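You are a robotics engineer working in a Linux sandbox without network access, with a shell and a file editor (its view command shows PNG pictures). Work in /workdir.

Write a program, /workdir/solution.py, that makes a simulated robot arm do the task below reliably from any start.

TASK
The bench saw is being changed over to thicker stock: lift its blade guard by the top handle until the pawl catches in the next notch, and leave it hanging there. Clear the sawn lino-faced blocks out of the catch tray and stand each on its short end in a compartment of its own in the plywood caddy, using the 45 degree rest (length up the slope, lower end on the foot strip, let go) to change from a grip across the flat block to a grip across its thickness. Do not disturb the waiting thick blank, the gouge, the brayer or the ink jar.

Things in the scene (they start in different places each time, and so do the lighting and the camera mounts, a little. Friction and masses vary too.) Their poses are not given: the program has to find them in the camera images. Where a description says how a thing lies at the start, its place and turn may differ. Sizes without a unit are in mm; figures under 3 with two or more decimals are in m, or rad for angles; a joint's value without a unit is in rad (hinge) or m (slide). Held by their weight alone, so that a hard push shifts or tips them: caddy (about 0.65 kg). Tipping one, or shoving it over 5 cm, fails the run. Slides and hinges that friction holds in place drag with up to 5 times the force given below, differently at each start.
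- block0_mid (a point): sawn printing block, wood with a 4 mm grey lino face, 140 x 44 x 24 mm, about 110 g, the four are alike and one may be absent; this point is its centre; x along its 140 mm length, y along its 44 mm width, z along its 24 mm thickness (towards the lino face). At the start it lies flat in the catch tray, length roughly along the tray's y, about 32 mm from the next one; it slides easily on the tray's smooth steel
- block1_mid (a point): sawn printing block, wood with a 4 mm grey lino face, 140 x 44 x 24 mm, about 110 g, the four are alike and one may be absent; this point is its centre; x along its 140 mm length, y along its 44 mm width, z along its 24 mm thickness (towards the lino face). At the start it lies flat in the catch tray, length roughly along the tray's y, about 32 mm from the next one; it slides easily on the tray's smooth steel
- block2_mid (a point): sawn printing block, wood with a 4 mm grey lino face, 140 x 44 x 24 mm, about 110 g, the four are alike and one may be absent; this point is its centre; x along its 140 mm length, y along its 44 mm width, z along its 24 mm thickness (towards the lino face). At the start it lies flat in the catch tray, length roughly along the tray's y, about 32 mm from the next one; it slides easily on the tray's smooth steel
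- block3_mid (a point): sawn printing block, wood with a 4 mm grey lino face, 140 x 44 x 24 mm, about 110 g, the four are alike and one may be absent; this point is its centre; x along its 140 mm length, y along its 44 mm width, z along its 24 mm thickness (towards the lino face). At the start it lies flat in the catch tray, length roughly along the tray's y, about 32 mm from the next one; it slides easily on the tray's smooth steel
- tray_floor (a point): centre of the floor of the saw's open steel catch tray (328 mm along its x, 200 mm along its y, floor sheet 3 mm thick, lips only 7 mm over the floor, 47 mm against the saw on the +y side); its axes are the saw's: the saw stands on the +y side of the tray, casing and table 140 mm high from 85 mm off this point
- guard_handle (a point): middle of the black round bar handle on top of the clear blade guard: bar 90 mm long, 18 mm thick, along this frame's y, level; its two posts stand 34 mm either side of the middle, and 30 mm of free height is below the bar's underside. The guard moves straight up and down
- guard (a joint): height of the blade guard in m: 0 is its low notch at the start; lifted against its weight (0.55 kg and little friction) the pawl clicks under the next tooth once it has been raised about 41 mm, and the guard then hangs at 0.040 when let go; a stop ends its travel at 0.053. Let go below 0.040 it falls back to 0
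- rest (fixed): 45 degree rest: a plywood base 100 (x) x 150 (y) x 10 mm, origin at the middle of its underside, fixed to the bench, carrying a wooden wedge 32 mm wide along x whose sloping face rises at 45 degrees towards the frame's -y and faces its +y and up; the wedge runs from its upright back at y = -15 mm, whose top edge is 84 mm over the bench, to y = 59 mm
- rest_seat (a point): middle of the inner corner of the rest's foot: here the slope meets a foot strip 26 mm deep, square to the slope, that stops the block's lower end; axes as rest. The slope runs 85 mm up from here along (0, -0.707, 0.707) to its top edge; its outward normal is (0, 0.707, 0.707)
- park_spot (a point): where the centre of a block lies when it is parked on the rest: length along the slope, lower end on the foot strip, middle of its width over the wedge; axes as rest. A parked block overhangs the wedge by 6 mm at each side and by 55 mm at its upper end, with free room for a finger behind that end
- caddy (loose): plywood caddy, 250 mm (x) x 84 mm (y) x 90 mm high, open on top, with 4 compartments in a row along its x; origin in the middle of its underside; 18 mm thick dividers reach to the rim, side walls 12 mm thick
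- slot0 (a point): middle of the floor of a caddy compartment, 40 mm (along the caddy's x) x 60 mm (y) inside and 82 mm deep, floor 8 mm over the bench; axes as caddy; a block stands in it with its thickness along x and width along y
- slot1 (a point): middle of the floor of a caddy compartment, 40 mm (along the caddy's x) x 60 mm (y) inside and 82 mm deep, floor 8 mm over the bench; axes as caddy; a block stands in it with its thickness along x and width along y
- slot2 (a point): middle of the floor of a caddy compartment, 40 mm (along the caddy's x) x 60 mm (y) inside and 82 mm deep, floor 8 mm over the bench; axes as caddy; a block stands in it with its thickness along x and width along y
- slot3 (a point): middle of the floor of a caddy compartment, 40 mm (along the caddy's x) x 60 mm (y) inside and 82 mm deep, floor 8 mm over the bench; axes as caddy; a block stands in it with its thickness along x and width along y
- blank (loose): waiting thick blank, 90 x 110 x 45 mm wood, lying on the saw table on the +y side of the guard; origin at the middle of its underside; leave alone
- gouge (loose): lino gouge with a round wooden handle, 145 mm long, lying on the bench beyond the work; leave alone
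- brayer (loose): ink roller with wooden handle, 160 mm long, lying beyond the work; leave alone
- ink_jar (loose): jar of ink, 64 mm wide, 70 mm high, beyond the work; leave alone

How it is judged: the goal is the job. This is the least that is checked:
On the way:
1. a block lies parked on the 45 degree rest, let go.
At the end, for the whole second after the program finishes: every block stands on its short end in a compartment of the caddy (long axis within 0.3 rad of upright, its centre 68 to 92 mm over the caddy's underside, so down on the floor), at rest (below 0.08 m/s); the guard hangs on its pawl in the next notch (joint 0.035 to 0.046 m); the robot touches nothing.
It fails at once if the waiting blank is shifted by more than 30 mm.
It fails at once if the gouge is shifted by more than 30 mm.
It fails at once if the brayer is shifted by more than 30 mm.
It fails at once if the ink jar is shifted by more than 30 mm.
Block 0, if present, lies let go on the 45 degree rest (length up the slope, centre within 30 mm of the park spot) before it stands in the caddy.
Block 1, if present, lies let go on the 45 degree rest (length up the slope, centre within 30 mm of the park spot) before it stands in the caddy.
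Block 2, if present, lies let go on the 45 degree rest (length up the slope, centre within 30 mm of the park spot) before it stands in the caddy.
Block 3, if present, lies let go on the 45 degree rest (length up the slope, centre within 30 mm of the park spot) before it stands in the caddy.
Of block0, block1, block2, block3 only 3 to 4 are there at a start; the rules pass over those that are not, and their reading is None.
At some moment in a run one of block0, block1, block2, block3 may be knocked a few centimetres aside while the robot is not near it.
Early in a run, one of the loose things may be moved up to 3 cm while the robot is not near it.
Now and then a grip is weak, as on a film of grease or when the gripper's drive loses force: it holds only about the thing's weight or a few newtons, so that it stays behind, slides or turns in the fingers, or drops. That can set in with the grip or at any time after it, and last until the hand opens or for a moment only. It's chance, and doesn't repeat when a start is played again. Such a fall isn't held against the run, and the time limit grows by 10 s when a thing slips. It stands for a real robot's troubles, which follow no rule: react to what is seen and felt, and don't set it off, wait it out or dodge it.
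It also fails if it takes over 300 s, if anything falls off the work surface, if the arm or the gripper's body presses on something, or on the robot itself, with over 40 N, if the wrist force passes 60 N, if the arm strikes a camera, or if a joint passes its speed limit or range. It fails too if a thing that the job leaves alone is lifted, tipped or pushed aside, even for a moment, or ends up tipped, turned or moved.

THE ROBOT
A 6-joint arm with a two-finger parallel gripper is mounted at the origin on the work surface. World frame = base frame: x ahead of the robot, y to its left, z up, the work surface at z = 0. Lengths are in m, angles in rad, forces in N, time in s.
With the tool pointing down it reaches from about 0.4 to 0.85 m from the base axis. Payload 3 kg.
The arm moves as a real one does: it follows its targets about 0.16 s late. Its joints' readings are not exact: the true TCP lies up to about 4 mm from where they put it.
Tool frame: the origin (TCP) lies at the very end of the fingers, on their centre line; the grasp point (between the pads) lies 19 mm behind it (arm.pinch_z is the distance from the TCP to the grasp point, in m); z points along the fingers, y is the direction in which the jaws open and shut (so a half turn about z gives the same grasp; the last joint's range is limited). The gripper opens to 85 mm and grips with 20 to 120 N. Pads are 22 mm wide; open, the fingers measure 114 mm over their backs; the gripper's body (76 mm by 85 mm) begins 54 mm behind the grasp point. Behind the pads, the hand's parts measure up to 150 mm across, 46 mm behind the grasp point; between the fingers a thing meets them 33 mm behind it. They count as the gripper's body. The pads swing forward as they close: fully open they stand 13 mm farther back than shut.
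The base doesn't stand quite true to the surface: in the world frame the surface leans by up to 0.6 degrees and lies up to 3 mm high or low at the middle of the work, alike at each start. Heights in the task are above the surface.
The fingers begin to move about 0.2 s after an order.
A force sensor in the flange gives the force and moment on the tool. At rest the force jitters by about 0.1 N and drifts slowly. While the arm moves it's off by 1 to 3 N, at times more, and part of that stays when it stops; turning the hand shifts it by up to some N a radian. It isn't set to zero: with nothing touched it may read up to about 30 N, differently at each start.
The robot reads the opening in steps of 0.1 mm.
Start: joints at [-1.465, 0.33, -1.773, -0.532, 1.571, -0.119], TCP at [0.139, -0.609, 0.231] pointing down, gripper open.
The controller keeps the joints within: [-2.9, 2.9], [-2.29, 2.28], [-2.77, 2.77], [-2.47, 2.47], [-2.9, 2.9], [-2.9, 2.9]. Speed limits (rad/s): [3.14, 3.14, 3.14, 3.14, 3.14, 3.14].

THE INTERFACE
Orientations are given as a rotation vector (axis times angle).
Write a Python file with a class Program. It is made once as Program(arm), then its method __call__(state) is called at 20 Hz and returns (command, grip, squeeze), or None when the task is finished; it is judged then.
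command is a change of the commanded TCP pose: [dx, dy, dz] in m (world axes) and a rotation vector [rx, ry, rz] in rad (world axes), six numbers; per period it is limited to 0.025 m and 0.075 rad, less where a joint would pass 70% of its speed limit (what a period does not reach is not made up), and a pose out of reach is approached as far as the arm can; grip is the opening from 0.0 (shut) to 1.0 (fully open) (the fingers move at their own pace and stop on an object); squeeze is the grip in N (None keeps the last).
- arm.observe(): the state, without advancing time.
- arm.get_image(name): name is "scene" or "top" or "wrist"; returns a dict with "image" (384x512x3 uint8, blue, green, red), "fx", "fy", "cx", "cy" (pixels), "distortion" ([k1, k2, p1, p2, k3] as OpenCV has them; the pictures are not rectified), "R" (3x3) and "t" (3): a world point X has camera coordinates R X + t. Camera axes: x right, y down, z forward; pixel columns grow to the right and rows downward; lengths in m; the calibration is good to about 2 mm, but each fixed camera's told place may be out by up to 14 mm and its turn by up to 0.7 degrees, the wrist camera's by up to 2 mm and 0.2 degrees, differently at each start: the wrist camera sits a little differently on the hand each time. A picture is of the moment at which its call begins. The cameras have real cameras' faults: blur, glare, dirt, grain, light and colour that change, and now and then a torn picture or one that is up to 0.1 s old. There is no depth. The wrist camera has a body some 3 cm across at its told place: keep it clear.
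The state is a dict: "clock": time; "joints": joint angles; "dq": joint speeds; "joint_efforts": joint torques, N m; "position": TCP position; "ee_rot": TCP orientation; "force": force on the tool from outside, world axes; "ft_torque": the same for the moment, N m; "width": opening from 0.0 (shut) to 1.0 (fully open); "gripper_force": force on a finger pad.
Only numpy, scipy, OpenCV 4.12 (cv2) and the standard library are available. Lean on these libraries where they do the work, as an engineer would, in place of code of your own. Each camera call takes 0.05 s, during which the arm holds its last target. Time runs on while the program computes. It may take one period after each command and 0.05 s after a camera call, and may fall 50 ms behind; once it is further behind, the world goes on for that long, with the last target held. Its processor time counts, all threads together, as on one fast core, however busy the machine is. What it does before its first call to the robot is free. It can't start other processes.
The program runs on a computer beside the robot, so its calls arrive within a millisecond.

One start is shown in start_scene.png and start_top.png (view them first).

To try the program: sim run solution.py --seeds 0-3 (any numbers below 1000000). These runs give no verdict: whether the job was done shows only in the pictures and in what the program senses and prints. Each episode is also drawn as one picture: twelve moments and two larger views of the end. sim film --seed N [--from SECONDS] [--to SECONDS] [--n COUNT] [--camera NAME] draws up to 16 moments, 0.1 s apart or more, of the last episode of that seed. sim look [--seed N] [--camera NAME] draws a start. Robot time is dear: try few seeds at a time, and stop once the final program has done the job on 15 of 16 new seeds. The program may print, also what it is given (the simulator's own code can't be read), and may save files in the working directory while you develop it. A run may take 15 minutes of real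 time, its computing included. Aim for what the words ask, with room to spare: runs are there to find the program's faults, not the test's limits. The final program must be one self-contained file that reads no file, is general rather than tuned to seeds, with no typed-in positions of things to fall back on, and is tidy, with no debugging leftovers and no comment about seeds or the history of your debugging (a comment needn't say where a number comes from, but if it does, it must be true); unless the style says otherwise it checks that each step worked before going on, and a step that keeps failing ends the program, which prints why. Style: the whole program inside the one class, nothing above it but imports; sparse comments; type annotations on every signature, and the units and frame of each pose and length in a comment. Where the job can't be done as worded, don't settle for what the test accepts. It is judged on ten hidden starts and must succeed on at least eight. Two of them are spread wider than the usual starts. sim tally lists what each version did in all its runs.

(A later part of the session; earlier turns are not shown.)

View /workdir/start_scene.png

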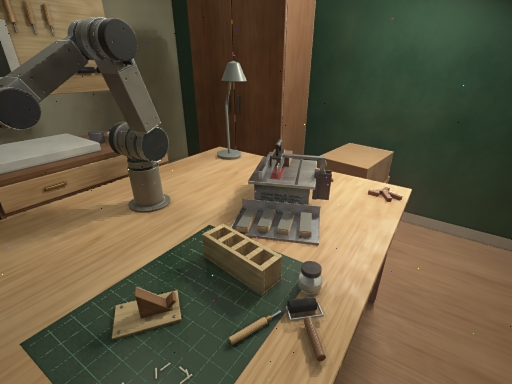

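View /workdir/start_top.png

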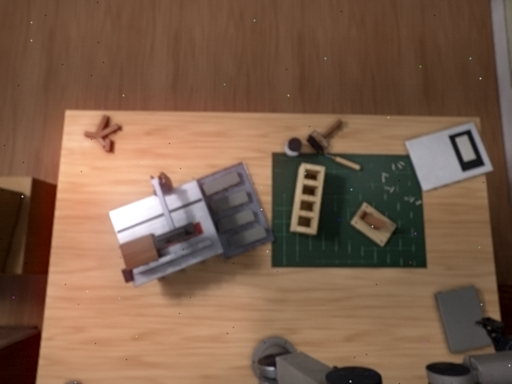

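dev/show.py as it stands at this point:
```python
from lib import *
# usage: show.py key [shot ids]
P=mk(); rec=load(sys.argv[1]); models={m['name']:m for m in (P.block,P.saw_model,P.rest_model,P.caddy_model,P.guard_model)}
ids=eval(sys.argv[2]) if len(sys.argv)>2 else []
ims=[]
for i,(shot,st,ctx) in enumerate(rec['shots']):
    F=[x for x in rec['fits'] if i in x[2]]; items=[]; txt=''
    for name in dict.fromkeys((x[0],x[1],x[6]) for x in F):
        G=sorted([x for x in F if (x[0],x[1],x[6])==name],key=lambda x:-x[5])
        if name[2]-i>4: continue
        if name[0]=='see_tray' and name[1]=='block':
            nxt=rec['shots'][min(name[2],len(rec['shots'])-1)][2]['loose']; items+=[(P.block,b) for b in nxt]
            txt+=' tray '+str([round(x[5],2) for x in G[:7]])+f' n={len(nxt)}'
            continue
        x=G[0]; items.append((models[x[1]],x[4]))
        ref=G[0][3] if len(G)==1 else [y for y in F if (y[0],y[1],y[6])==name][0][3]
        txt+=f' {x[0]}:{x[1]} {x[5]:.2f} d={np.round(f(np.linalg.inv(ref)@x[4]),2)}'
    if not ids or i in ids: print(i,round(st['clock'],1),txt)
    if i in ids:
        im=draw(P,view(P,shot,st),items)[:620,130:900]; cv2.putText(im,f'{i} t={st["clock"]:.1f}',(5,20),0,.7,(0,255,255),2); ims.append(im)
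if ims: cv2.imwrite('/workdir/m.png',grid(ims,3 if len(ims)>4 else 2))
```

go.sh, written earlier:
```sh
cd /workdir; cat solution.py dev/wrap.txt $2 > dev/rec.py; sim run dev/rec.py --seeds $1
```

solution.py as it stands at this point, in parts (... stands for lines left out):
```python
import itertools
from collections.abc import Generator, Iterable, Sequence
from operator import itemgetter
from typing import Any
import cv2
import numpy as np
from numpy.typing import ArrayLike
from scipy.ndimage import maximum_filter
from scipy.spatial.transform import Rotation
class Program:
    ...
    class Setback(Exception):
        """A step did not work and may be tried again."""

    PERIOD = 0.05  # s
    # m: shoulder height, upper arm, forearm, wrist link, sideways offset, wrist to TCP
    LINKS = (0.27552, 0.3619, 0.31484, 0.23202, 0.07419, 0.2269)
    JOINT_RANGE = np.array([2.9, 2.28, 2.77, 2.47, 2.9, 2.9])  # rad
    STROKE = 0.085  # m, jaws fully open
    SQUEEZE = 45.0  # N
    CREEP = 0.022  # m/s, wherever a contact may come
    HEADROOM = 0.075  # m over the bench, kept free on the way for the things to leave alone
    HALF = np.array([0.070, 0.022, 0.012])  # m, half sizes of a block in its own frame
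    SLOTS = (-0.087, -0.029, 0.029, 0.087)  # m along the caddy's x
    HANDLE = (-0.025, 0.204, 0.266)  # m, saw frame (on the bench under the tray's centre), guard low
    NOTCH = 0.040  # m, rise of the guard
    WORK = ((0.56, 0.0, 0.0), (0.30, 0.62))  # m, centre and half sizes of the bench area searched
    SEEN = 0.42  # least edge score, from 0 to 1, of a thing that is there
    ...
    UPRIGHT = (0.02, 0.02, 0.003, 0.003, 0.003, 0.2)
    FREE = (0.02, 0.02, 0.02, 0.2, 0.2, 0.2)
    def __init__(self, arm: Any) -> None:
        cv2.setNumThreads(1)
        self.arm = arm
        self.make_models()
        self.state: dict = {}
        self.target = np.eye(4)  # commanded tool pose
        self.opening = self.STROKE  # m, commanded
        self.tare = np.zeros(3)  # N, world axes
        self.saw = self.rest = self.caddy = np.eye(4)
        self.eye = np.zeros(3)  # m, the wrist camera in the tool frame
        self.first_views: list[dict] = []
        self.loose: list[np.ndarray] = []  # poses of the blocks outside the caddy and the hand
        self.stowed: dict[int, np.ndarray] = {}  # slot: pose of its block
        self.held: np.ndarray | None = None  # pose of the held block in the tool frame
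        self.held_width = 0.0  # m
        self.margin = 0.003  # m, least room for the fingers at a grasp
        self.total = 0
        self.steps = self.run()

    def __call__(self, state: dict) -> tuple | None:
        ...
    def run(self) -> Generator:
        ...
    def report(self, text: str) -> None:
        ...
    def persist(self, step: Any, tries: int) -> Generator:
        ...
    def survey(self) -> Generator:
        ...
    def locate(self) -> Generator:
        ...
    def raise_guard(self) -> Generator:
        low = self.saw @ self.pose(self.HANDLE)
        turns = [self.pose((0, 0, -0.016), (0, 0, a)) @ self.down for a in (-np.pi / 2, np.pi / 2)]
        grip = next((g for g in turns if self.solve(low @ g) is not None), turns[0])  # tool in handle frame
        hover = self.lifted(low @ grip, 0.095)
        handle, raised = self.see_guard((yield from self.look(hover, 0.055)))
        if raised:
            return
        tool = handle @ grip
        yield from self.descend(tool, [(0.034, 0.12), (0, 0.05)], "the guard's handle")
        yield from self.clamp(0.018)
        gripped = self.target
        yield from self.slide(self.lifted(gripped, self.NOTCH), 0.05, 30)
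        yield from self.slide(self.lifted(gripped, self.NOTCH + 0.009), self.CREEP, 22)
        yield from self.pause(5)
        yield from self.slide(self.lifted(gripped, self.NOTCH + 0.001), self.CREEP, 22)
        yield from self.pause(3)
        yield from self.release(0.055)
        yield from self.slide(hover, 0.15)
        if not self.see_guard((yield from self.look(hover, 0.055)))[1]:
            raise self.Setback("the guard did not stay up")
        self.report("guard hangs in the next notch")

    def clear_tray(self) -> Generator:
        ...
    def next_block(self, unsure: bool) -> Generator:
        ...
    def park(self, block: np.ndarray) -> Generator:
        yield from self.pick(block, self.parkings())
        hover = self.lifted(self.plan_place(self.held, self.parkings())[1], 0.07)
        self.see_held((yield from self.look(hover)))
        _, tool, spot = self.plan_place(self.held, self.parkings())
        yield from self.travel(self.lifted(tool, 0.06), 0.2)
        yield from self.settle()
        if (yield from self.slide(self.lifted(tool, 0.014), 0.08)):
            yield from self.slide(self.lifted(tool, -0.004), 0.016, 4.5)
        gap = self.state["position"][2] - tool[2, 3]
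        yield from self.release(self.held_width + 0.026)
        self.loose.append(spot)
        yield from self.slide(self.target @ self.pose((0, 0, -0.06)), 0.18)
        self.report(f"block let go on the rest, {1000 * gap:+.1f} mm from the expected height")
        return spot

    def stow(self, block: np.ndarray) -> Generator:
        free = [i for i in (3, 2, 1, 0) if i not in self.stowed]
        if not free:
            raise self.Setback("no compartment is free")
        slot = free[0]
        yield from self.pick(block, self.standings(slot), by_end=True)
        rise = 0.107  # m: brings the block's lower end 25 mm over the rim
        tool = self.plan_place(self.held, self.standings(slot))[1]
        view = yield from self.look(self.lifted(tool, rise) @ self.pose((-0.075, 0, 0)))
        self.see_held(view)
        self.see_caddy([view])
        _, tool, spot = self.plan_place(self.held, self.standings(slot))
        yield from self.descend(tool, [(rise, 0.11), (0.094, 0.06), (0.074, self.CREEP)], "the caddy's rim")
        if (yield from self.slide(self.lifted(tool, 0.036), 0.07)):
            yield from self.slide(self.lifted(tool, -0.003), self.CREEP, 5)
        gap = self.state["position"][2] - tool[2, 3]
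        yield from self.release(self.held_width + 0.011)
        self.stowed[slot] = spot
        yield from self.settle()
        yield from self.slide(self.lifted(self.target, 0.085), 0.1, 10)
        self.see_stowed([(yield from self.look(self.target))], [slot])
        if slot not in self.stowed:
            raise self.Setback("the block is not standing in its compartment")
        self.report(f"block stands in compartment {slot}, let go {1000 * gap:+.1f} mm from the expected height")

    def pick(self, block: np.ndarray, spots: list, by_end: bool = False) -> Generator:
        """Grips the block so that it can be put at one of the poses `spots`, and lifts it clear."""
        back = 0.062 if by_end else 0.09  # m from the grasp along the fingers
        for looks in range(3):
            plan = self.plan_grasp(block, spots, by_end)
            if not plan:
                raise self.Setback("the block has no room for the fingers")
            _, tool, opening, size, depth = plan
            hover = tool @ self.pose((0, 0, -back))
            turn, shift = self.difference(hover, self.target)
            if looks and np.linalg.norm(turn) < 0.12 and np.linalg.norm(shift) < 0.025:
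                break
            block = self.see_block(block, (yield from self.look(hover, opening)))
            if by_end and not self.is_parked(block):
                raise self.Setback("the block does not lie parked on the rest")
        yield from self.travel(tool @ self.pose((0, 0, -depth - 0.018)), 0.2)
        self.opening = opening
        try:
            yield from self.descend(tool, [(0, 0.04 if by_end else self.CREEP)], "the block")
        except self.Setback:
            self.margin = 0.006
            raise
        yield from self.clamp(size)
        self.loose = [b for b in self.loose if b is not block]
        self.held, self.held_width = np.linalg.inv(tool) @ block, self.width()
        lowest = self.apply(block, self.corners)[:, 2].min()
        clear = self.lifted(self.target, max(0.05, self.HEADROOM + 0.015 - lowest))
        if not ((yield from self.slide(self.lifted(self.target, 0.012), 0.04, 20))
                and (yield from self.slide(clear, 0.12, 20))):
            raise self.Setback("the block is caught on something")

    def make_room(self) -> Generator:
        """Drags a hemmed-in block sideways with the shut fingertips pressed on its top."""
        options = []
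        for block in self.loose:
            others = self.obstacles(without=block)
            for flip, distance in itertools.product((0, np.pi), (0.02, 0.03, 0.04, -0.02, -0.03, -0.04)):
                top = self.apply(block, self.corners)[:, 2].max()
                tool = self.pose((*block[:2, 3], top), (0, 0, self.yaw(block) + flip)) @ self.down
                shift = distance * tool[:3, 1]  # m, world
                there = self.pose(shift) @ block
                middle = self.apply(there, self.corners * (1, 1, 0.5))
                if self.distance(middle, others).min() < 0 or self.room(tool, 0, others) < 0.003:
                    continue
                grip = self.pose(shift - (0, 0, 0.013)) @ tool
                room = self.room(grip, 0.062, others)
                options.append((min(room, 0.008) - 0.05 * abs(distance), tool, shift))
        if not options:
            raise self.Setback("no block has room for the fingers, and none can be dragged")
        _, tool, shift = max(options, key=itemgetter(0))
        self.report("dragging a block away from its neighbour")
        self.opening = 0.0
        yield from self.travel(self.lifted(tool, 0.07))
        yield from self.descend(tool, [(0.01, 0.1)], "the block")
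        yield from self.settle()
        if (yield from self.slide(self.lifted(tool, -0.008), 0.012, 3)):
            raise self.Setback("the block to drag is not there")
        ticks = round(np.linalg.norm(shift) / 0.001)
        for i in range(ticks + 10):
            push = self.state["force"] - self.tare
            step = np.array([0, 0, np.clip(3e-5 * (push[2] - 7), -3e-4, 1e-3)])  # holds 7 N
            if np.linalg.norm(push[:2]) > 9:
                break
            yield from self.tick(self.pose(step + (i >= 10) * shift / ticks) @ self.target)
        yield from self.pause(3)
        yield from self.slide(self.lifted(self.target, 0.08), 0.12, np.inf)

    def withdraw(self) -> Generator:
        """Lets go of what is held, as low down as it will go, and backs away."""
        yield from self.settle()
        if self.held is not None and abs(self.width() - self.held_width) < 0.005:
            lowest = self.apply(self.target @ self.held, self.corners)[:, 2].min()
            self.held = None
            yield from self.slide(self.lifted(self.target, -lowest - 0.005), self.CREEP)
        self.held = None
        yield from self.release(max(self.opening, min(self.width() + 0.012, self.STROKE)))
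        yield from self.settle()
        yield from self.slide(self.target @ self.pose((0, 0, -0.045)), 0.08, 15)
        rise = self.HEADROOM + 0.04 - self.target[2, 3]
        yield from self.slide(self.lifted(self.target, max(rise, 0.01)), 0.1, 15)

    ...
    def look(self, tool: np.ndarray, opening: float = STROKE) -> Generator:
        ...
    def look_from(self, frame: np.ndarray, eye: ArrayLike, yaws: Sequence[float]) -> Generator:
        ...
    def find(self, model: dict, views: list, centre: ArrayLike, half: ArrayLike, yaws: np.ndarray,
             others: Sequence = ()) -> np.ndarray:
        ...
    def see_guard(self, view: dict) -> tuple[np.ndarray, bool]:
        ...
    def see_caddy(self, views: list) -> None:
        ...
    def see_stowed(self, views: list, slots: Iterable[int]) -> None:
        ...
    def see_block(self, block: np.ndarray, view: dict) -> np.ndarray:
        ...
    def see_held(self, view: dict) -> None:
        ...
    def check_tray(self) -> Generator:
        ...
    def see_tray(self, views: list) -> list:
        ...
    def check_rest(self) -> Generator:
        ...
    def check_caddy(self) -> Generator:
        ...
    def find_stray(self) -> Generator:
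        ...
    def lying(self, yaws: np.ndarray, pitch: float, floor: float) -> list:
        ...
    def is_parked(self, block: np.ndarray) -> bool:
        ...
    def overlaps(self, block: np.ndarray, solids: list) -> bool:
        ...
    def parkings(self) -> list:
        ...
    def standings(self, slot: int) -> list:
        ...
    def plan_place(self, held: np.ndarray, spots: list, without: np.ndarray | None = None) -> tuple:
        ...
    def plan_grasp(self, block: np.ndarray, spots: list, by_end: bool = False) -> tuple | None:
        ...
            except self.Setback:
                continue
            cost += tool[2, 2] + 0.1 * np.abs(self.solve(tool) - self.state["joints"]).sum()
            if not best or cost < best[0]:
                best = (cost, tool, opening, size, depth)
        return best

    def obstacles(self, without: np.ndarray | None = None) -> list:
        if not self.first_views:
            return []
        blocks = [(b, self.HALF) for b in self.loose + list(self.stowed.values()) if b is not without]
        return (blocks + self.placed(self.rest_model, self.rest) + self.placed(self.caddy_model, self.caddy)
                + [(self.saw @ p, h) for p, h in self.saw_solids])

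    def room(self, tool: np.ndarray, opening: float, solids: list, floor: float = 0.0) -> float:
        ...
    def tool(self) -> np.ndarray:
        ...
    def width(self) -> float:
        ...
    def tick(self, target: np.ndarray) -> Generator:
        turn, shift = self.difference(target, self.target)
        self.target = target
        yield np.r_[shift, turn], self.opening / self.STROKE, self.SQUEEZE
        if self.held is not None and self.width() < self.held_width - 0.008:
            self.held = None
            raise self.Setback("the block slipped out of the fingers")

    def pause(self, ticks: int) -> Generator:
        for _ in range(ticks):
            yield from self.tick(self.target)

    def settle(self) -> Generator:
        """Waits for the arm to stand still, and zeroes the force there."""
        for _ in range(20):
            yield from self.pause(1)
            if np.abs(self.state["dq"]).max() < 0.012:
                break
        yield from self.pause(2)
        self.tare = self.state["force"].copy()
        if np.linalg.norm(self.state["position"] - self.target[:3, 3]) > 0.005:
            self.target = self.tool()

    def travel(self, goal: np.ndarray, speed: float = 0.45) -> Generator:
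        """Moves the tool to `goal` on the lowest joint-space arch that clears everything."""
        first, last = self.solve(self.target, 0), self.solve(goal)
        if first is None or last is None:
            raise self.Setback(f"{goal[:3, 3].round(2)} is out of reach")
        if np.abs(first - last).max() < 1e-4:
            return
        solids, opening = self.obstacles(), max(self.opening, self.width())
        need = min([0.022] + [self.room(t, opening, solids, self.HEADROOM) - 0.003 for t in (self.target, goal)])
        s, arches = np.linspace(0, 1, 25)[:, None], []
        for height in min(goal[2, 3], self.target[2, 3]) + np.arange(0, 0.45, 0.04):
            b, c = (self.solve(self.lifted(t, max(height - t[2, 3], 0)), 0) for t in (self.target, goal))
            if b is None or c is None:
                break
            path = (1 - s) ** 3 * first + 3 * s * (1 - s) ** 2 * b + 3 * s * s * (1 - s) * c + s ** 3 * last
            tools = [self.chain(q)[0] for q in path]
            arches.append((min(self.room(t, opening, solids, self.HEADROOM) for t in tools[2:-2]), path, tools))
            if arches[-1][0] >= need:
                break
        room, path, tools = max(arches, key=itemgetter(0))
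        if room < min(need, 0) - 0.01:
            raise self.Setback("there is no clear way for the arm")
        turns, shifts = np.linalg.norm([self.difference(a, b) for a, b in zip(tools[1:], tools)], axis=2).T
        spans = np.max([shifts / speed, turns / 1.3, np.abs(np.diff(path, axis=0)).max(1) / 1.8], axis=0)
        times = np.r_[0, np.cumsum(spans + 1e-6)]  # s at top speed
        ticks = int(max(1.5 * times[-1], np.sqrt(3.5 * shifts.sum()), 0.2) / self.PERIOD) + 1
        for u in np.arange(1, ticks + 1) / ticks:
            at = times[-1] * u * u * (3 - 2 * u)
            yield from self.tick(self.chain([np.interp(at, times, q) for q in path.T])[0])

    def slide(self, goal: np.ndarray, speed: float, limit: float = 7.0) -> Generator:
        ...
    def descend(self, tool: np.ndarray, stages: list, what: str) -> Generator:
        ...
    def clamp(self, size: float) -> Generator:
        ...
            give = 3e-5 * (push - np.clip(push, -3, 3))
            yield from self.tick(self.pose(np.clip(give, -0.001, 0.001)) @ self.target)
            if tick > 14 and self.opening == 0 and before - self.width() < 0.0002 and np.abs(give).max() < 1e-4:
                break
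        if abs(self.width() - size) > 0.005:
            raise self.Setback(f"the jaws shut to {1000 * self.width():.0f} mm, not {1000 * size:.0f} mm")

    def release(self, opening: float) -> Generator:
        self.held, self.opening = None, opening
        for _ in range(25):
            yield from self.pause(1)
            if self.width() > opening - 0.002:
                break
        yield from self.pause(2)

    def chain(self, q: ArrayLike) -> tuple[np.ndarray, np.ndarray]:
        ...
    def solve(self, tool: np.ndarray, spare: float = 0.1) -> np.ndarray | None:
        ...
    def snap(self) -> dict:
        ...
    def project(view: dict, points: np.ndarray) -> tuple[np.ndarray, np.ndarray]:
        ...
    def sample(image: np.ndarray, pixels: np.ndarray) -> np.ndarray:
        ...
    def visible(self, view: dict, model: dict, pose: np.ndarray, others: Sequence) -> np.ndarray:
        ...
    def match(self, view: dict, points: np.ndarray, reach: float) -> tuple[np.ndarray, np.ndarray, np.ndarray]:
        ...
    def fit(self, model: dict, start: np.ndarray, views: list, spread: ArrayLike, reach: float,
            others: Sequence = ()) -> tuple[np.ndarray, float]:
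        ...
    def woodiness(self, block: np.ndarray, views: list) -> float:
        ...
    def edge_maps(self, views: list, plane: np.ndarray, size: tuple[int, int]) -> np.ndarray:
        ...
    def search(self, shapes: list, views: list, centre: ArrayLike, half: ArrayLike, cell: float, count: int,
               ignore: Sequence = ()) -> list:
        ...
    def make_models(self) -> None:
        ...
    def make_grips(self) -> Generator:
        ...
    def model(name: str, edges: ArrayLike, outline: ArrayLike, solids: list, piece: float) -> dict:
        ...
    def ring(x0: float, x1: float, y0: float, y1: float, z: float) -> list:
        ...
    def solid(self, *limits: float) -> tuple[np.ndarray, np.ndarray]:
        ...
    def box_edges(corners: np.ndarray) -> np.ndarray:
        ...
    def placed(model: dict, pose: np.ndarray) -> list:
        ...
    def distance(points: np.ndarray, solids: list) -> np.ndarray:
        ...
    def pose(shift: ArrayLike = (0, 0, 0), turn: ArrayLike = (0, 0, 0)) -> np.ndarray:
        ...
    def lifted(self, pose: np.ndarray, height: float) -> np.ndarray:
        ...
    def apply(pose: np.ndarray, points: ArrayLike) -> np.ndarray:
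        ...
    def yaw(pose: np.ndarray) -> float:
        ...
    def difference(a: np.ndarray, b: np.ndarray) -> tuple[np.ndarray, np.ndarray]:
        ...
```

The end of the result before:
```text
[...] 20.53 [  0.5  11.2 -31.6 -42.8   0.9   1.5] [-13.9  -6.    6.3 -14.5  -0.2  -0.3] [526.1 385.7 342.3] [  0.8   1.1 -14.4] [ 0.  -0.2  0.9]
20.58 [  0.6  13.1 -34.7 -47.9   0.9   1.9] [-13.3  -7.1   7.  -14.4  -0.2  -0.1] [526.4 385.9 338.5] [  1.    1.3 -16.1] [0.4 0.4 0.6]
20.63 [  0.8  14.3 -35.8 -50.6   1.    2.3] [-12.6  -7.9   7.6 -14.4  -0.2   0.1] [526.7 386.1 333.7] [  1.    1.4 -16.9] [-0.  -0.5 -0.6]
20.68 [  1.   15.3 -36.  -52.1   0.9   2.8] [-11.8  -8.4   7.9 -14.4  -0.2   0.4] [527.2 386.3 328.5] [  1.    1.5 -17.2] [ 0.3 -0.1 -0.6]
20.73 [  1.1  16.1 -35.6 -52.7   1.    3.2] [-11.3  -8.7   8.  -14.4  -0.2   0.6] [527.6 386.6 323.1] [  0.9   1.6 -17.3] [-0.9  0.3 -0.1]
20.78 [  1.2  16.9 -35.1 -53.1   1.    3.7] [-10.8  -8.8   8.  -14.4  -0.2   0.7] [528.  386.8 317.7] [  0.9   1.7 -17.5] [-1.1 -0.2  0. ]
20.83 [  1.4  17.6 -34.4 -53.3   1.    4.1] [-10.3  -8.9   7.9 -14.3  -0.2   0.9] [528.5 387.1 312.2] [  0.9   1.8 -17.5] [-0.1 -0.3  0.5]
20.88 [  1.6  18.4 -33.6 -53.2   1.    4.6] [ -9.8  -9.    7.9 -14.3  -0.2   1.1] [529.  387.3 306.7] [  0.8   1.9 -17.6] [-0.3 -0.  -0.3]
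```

```bash
cd /workdir; python3 - <<'E'
s=open('solution.py').read()
def rep(a,b,new):
    global s
    i=s.index(a); j=s.index(b,i); s=s[:i]+new+s[j:]
rep("        gripped = self.target\n","        yield from self.release(0.055)","""        gripped = self.state["position"][2]
        yield from self.hoist(gripped + self.NOTCH - 0.008, 0.05)
        yield from self.hoist(gripped + self.NOTCH + 0.005, 0.02)
        yield from self.pause(6)
        yield from self.hoist(gripped + self.NOTCH + 0.005, -0.02)
""")
s=s.replace("        yield from self.slide(hover, 0.15)\n","        yield from self.slide(hover, 0.15, 15)\n")
rep("    def make_room","    def withdraw",'''    def make_room(self) -> Generator:
        """Drags a hemmed-in block sideways by opening the jaws with one fingertip pressed on its top."""
        options = []
        for block, side in itertools.product(self.loose, (0, np.pi)):
            others = self.obstacles(without=block)
            top = self.pose((*block[:2, 3], self.apply(block, self.corners)[:, 2].max()), (0, 0, self.yaw(block) + side))
            tools = [top @ self.pose((0, -0.008, 0), (-0.1, 0, 0)) @ self.down @ self.pose(turn=(0, 0, a)) for a in (0, np.pi)]
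            tool = max(tools, key=self.comfort)
            for distance in (0.012, 0.018, 0.025):
                moved = self.pose(distance * top[:3, 1])
                if self.distance(self.apply(moved @ block, self.corners * (1, 1, 0.5)), others).min() < 0:
                    break
                room = self.room(self.lifted(moved @ top, -0.013) @ self.down @ self.pose(turn=(0, 0, np.pi * (tool is tools[1]))), 0.062, others)
                if self.room(self.lifted(tool, 0.01), 0.04, others) > 0.003:
                    options.append((min(room, 0.008) + 0.02 * distance, tool, distance))
        if not options:
            raise self.Setback("no block has room for the fingers, and none can be dragged")
        yield from self.drag(*max(options, key=itemgetter(0))[1:])

    def drag(self, tool: np.ndarray, distance: float) -> Generator:
        self.report(f"dragging a block {1000 * distance:.0f} mm aside")
        self.opening, self.squeeze = 0.01, self.LIGHT
        yield from self.travel(self.lifted(tool, 0.07))
        yield from self.descend(tool, [(0.01, 0.1)], "the block")
        yield from self.settle()
        for _ in range(120):
            push = self.state["force"][2] - self.tare[2]
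            if push > 3 or self.opening > 0.01:
                self.opening += 0.001
            if self.opening > 0.012 + 2 * distance or push > 35 or self.state["position"][2] < tool[2, 3] - 0.014:
                break
            yield from self.tick(self.lifted(self.target, -0.0003 * (push < 6)))
        yield from self.slide(self.lifted(self.target, 0.09), 0.12, np.inf)

''')
rep("    def settle","    def travel",'''    def settle(self, within: float = np.inf) -> Generator:
        """Waits for the arm to stand still, `within` m of its target, and zeroes the force there."""
        still = 0
        for _ in range(26):
            yield from self.pause(1)
            still = still + 1 if np.abs(self.state["dq"]).max() < 0.015 else 0
            if still >= 3 and np.linalg.norm(self.state["position"] - self.target[:3, 3]) < within:
                break
        self.tare = self.state["force"].copy()

''')
s=s.replace("""        yield from self.settle()
        for height, speed in stages:""","""        yield from self.settle(0.0015)
        for height, speed in stages:""")
rep("    def clamp","    def release",'''    def hoist(self, height: float, speed: float) -> Generator:
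        """Moves up or down at `speed` m/s until the TCP is measured at `height` (m, world).

        Under load, joint friction keeps the arm up to 1 cm short of its target.
        """
        for _ in range(int((abs(height - self.state["position"][2]) + 0.025) / abs(speed) / self.PERIOD)):
            push = self.state["force"] - self.tare
            if (height - self.state["position"][2]) * speed <= 0 or push[2] * np.sign(speed) < -22 or np.linalg.norm(push) > 45:
                return
            yield from self.tick(self.lifted(self.target, speed * self.PERIOD))

    def clamp(self, size: float) -> Generator:
        """Shuts the jaws gently on a thing `size` m thick."""
        self.squeeze = self.LIGHT
        yield from self.pause(3)
        while self.opening > size - 0.006:
            self.opening -= 0.003
            yield from self.pause(1)
        self.opening = 0.0
        yield from self.pause(7)
        if abs(self.width() - size) > 0.005:
            raise self.Setback(f"the jaws shut to {1000 * self.width():.0f} mm, not {1000 * size:.0f} mm")

''')
s=s.replace("    SQUEEZE = 45.0  # N\n","    LIGHT, FIRM = 20.0, 45.0  # N, squeeze while the thing gripped cannot give way, and for carrying\n")
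s=s.replace("self.STROKE, self.SQUEEZE","self.STROKE, self.squeeze").replace("        self.tare = np.zeros(3)","        self.squeeze = self.LIGHT\n        self.tare = np.zeros(3)")
rep("        if not ((yield from self.slide(self.lifted(self.target, 0.012)","    def make_room",'''        yield from self.slide(self.lifted(self.target, 0.016), 0.06, 45)
        self.squeeze = self.FIRM
        yield from self.pause(3)
        if not (yield from self.slide(clear, 0.12, 25)):
            raise self.Setback("the block is caught on something")

''')
s=s.replace("""    def obstacles(""",'''    def comfort(self, tool: np.ndarray) -> float:
        joints = self.solve(tool)
        return -np.inf if joints is None else -np.abs(joints - self.state["joints"]).sum()

    def obstacles(''')
s=s.replace("self.release(self.held_width + 0.011)","self.release(self.held_width + 0.015)")
s=s.replace("""        yield from self.travel(tool @ self.pose((0, 0, -depth - 0.018)), 0.2)
""","""        if by_end:
            tool = self.pose(0.002 * (self.rest @ self.seat)[:3, 2]) @ tool  # rather lift the block than press it on the wedge
        yield from self.travel(tool @ self.pose((0, 0, -depth - 0.012)), 0.2)
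""")
s=s.replace("""        self.held, self.held_width = np.linalg.inv(tool) @ block, self.width()
""","""        self.held, self.held_width = np.linalg.inv(self.tool()) @ block, self.width()
        self.held[1, 3] = 0
""")
s=s.replace("""        yield from self.settle()
        if (yield from self.slide(self.lifted(tool, 0.014)""","""        yield from self.settle(0.0015)
        if (yield from self.slide(self.lifted(tool, 0.014)""")
open('solution.py','w').write(s)
E
bash dev/go.sh 0
```

```text
seed 0: ran (119.91 s, 2.61 s of it while the program computed)
  peaks (forces smoothed over 0.04 s; joint_speed as a share of its limit): {'wrist_N': 22.9, 'joint_speed': 0.42}
  printed:
      17.6 s  guard hangs in the next notch
      31.5 s  block let go on the rest, -1.0 mm from the expected height
      47.8 s  block stands in compartment 3, let go +0.9 mm from the expected height
      62.6 s  block let go on the rest, -0.9 mm from the expected height
      78.7 s  block stands in compartment 2, let go +0.9 mm from the expected height
      94.5 s  block let go on the rest, -1.0 mm from the expected height
     110.7 s  block stands in compartment 1, let go +0.9 mm from the expected height
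     118.2 s  done: guard raised, 3 blocks in the caddy
    rec 00439b18
seed 0 drawn, picture: /workdir/pics/film_8_0.png
1 run
```

View /workdir/pics/film_8_0.png

```bash
cd /workdir; python3 dev/show.py 00439b18;  python3 dev/show.py 00439b18 "[7,8,9,10,11,12,13,19,20,-1]+list(range(26,40))[2:5]" >/dev/null
```

View /workdir/m.png

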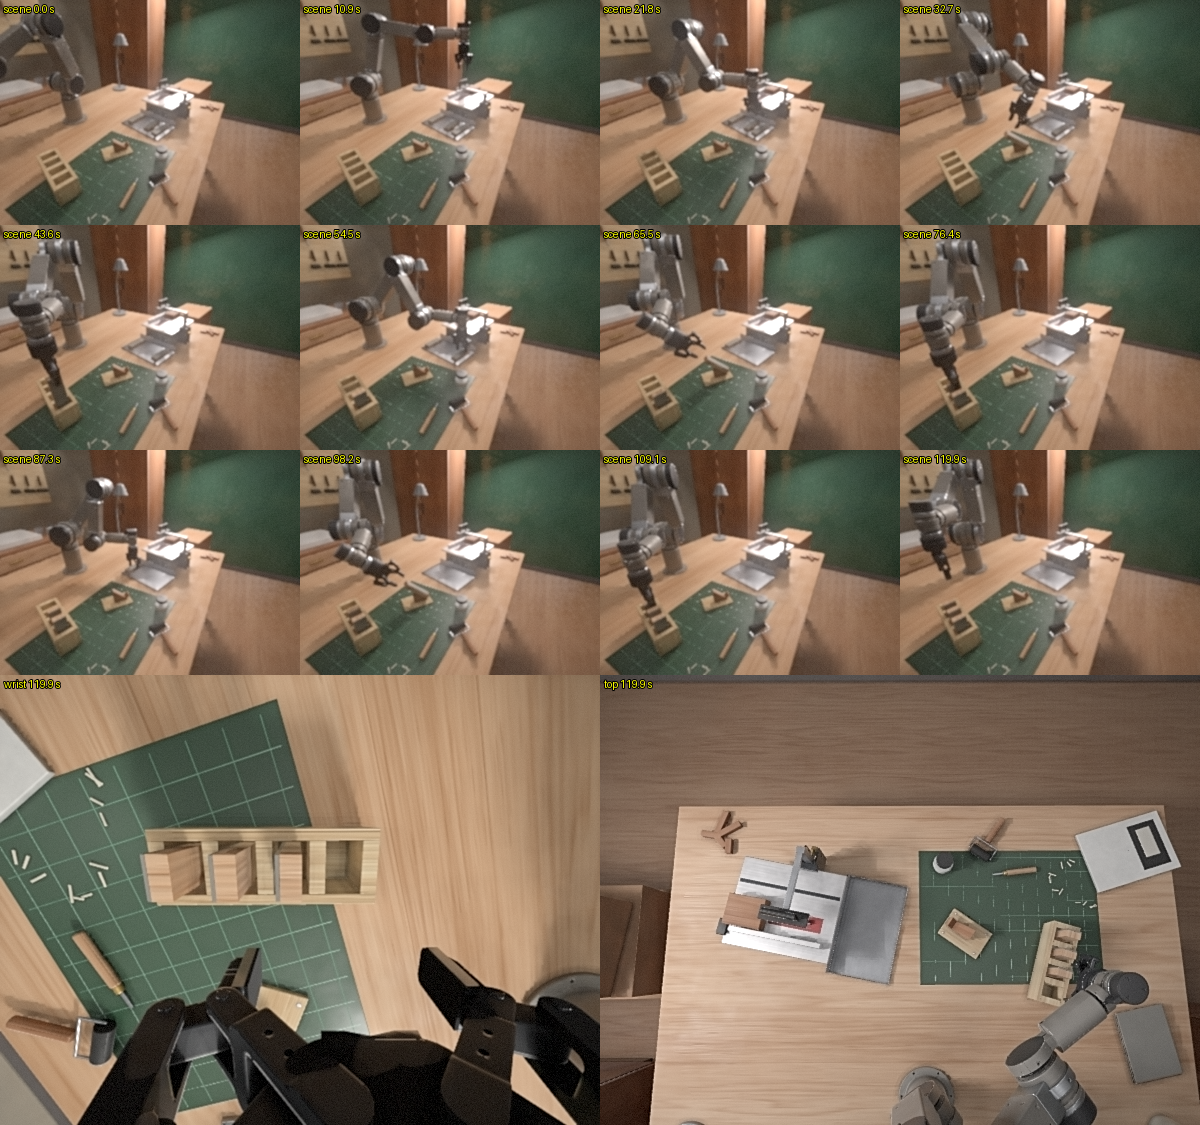

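```text
0 0.0 
1 1.9  find:saw 0.52 d=[-3.82  0.09 -0.63  0.   -0.   -0.01] find:rest 0.61 d=[ 0.12 -0.08  3.01 -0.    0.    0.  ] find:caddy 0.60 d=[-0.31 -0.85  2.62  0.   -0.    0.04]
2 3.4  find:saw 0.52 d=[-3.82  0.09 -0.63  0.   -0.   -0.01] find:rest 0.61 d=[ 0.12 -0.08  3.01 -0.    0.    0.  ] find:caddy 0.60 d=[-0.31 -0.85  2.62  0.   -0.    0.04]
3 4.8  find:saw 0.52 d=[-3.82  0.09 -0.63  0.   -0.   -0.01] find:rest 0.61 d=[ 0.12 -0.08  3.01 -0.    0.    0.  ] find:caddy 0.60 d=[-0.31 -0.85  2.62  0.   -0.    0.04]
4 6.1  find:saw 0.52 d=[-3.82  0.09 -0.63  0.   -0.   -0.01] find:rest 0.61 d=[ 0.12 -0.08  3.01 -0.    0.    0.  ] find:caddy 0.60 d=[-0.31 -0.85  2.62  0.   -0.    0.04]
5 10.7  see_guard:guard 0.63 d=[3.59 5.09 0.1  0.   0.   0.  ]
6 17.6  see_guard:guard 0.61 d=[ 3.33  5.19 40.29  0.    0.    0.  ]
7 19.2  see_tray:saw 0.56 d=[ 4.31  4.06  0.03  0.   -0.   -0.  ] tray [0.61, 0.57, 0.53, 0.51, 0.47, 0.4, 0.32] n=3
8 20.5  see_tray:saw 0.56 d=[ 4.31  4.06  0.03  0.   -0.   -0.  ] tray [0.61, 0.57, 0.53, 0.51, 0.47, 0.4, 0.32] n=3
9 21.9  see_block:block 0.51 d=[-0.33 -0.39 -0.04 -0.    0.    0.01]
10 28.0  see_held:block 0.47 d=[-44.43   0.07   1.17  -0.    -0.01  -0.  ]
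11 35.1  see_block:block 0.54 d=[ 2.67  2.27 -2.72  0.01 -0.    0.  ]
12 41.4  see_held:block 0.70 d=[-0.13 -0.68 -0.25 -0.    0.   -0.01] find:caddy 0.64 d=[-1.11 -0.23 -1.58  0.   -0.   -0.02]
13 47.8  see_stowed:block 0.55 d=[ 0.45  0.37 -0.34 -0.   -0.   -0.01]
14 50.4  see_tray:saw 0.55 d=[ 0.02 -0.17  0.04  0.   -0.   -0.  ] tray [0.57, 0.53, 0.51, 0.43, 0.43, 0.38, 0.34] n=2
15 51.7  see_tray:saw 0.55 d=[ 0.02 -0.17  0.04  0.   -0.   -0.  ] tray [0.57, 0.53, 0.51, 0.43, 0.43, 0.38, 0.34] n=2
16 53.1  see_block:block 0.51 d=[-1.87 -1.8  -0.4  -0.    0.    0.  ]
17 59.1  see_held:block 0.48 d=[-45.57  -0.23   0.47  -0.    -0.01  -0.  ]
18 66.1  see_block:block 0.55 d=[ 3.04  2.14 -2.82  0.01 -0.   -0.  ]
19 72.3  see_held:block 0.70 d=[-0.02 -0.75 -0.35 -0.    0.   -0.  ] find:caddy 0.64 d=[ 1.91 -1.81  0.71 -0.   -0.    0.02]
20 78.7  see_stowed:block 0.52 d=[ 0.36  0.5   0.36  0.   -0.01 -0.01]
21 81.5  see_tray:saw 0.55 d=[-0.23  0.02  0.1   0.   -0.   -0.  ] tray [0.59, 0.5, 0.46, 0.4, 0.33, 0.32, 0.3] n=1
22 82.8  see_tray:saw 0.55 d=[-0.23  0.02  0.1   0.   -0.   -0.  ] tray [0.59, 0.5, 0.46, 0.4, 0.33, 0.32, 0.3] n=1
23 84.4  see_block:block 0.52 d=[ 1.1   0.67  1.58 -0.   -0.   -0.01]
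24 91.0  see_held:block 0.44 d=[-44.55  -0.06   0.05   0.    -0.01   0.  ]
25 98.0  see_block:block 0.56 d=[ 3.19  2.43 -2.77  0.01 -0.   -0.  ]
26 104.2  see_held:block 0.68 d=[ 0.05 -0.92 -0.35 -0.   -0.   -0.  ] find:caddy 0.64 d=[ 1.53 -1.84  0.6   0.   -0.   -0.02]
27 110.7  see_stowed:block 0.50 d=[ 0.21 -0.2  -6.47  0.    0.01 -0.  ]
28 113.2  see_tray:saw 0.57 d=[ 0.18 -0.05  0.01  0.   -0.    0.  ] tray [0.33, 0.32, 0.32, 0.32, 0.31, 0.31, 0.31] n=0
29 114.5  see_tray:saw 0.57 d=[ 0.18 -0.05  0.01  0.   -0.    0.  ] tray [0.33, 0.32, 0.32, 0.32, 0.31, 0.31, 0.31] n=0
30 117.0  find:caddy 0.64 d=[-0.34  1.42 -0.67  0.   -0.   -0.02] see_stowed:block 0.63 d=[   0.38    0.18 -176.48    0.01   -0.01   -0.01]
31 118.2  find:caddy 0.64 d=[-0.34  1.42 -0.67  0.   -0.   -0.02] see_stowed:block 0.63 d=[   0.38    0.18 -176.48    0.01   -0.01   -0.01]
```

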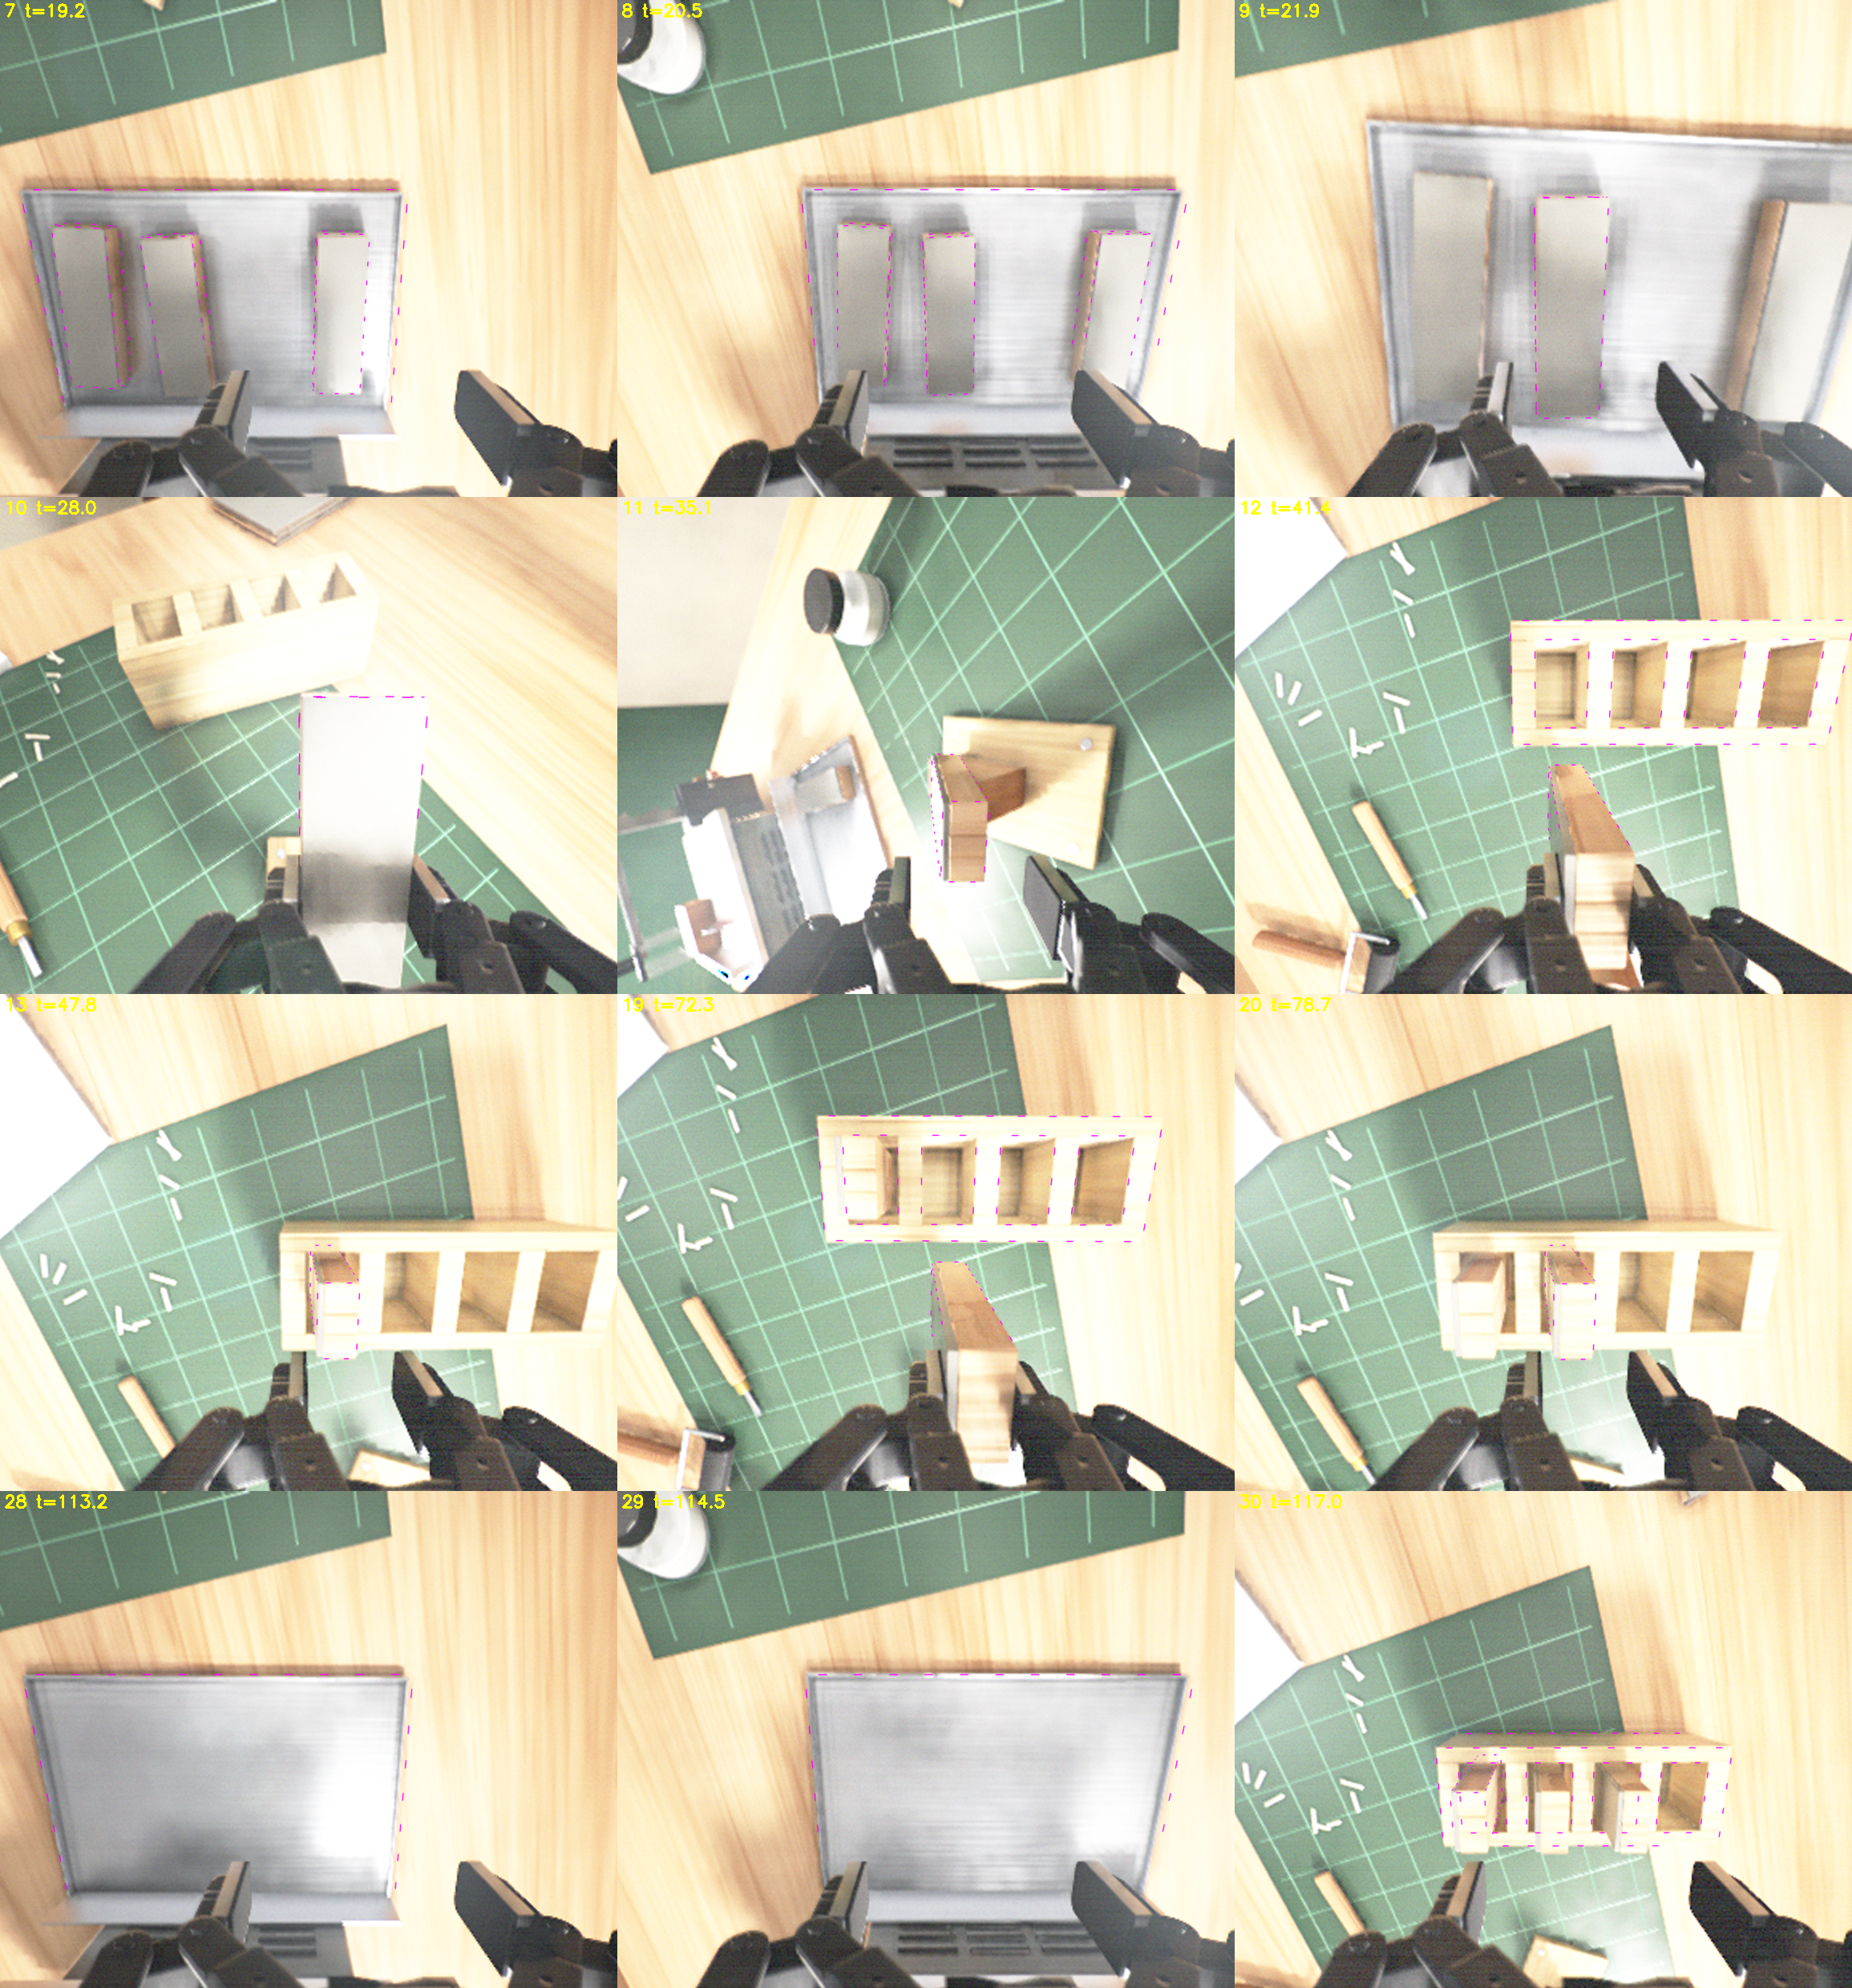

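```bash
cd /workdir; time bash dev/go.sh 1-4
```

```text
seed 1: ran (46.6 s, 1.15 s of it while the program computed)
  peaks (forces smoothed over 0.04 s; joint_speed as a share of its limit): {'wrist_N': 47.49, 'joint_speed': 0.44}
  printed:
      14.4 s  the guard did not stay up
      21.7 s  the guard did not stay up
      28.9 s  the guard did not stay up
      36.2 s  the guard did not stay up
      43.6 s  the guard did not stay up
      45.1 s  giving up: raise_guard failed 5 times
    rec 00110be1
seed 2: ran (118.66 s, 2.41 s of it while the program computed)
  peaks (forces smoothed over 0.04 s; joint_speed as a share of its limit): {'wrist_N': 26.41, 'joint_speed': 0.41}
  printed:
      17.6 s  guard hangs in the next notch
      32.2 s  block let go on the rest, -1.0 mm from the expected height
      48.2 s  block stands in compartment 3, let go +0.9 mm from the expected height
      63.3 s  block let go on the rest, -1.0 mm from the expected height
      79.4 s  block stands in compartment 2, let go +0.9 mm from the expected height
      94.0 s  block let go on the rest, -1.0 mm from the expected height
     110.1 s  block stands in compartment 1, let go +1.0 mm from the expected height
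     116.9 s  done: guard raised, 3 blocks in the caddy
    rec 00051a68
seed 3: ran (129.13 s, 2.48 s of it while the program computed)
  peaks (forces smoothed over 0.04 s; joint_speed as a share of its limit): {'wrist_N': 24.82, 'joint_speed': 0.48}
  printed:
      16.6 s  guard hangs in the next notch
      31.6 s  block let go on the rest, -1.0 mm from the expected height
      48.0 s  block stands in compartment 3, let go +0.9 mm from the expected height
      63.3 s  block let go on the rest, -1.0 mm from the expected height
      79.8 s  block stands in compartment 2, let go +0.9 mm from the expected height
      94.9 s  block let go on the rest, +0.5 mm from the expected height
      98.0 s  the block is not where it was (score 0.28)
     119.7 s  block stands in compartment 1, let go +1.0 mm from the expected height
     127.4 s  done: guard raised, 3 blocks in the caddy
    rec 003bf2e8
seed 4: ran (151.0 s, 2.45 s of it while the program computed)
  peaks (forces smoothed over 0.04 s; joint_speed as a share of its limit): {'wrist_N': 26.45, 'joint_speed': 0.43}
  printed:
      16.6 s  guard hangs in the next notch
      31.1 s  block let go on the rest, -1.0 mm from the expected height
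      47.4 s  block stands in compartment 3, let go +1.9 mm from the expected height
      62.5 s  block let go on the rest, -1.0 mm from the expected height
      78.7 s  block stands in compartment 2, let go +1.0 mm from the expected height
      94.4 s  block let go on the rest, +4.1 mm from the expected height
     110.5 s  block stands in compartment 1, let go +1.0 mm from the expected height
     125.6 s  block let go on the rest, -1.0 mm from the expected height
     141.7 s  block stands in compartment 0, let go +1.0 mm from the expected height
     149.3 s  done: guard raised, 4 blocks in the caddy
    rec 00983ac2
seed 1 drawn, picture: /workdir/pics/film_12_1.png
seed 2 drawn, picture: /workdir/pics/film_12_2.png
seed 3 drawn, picture: /workdir/pics/film_12_3.png
seed 4 drawn, picture: /workdir/pics/film_12_4.png
4 run

real	4m0.044s
user	0m0.044s
sys	0m0.021s
```

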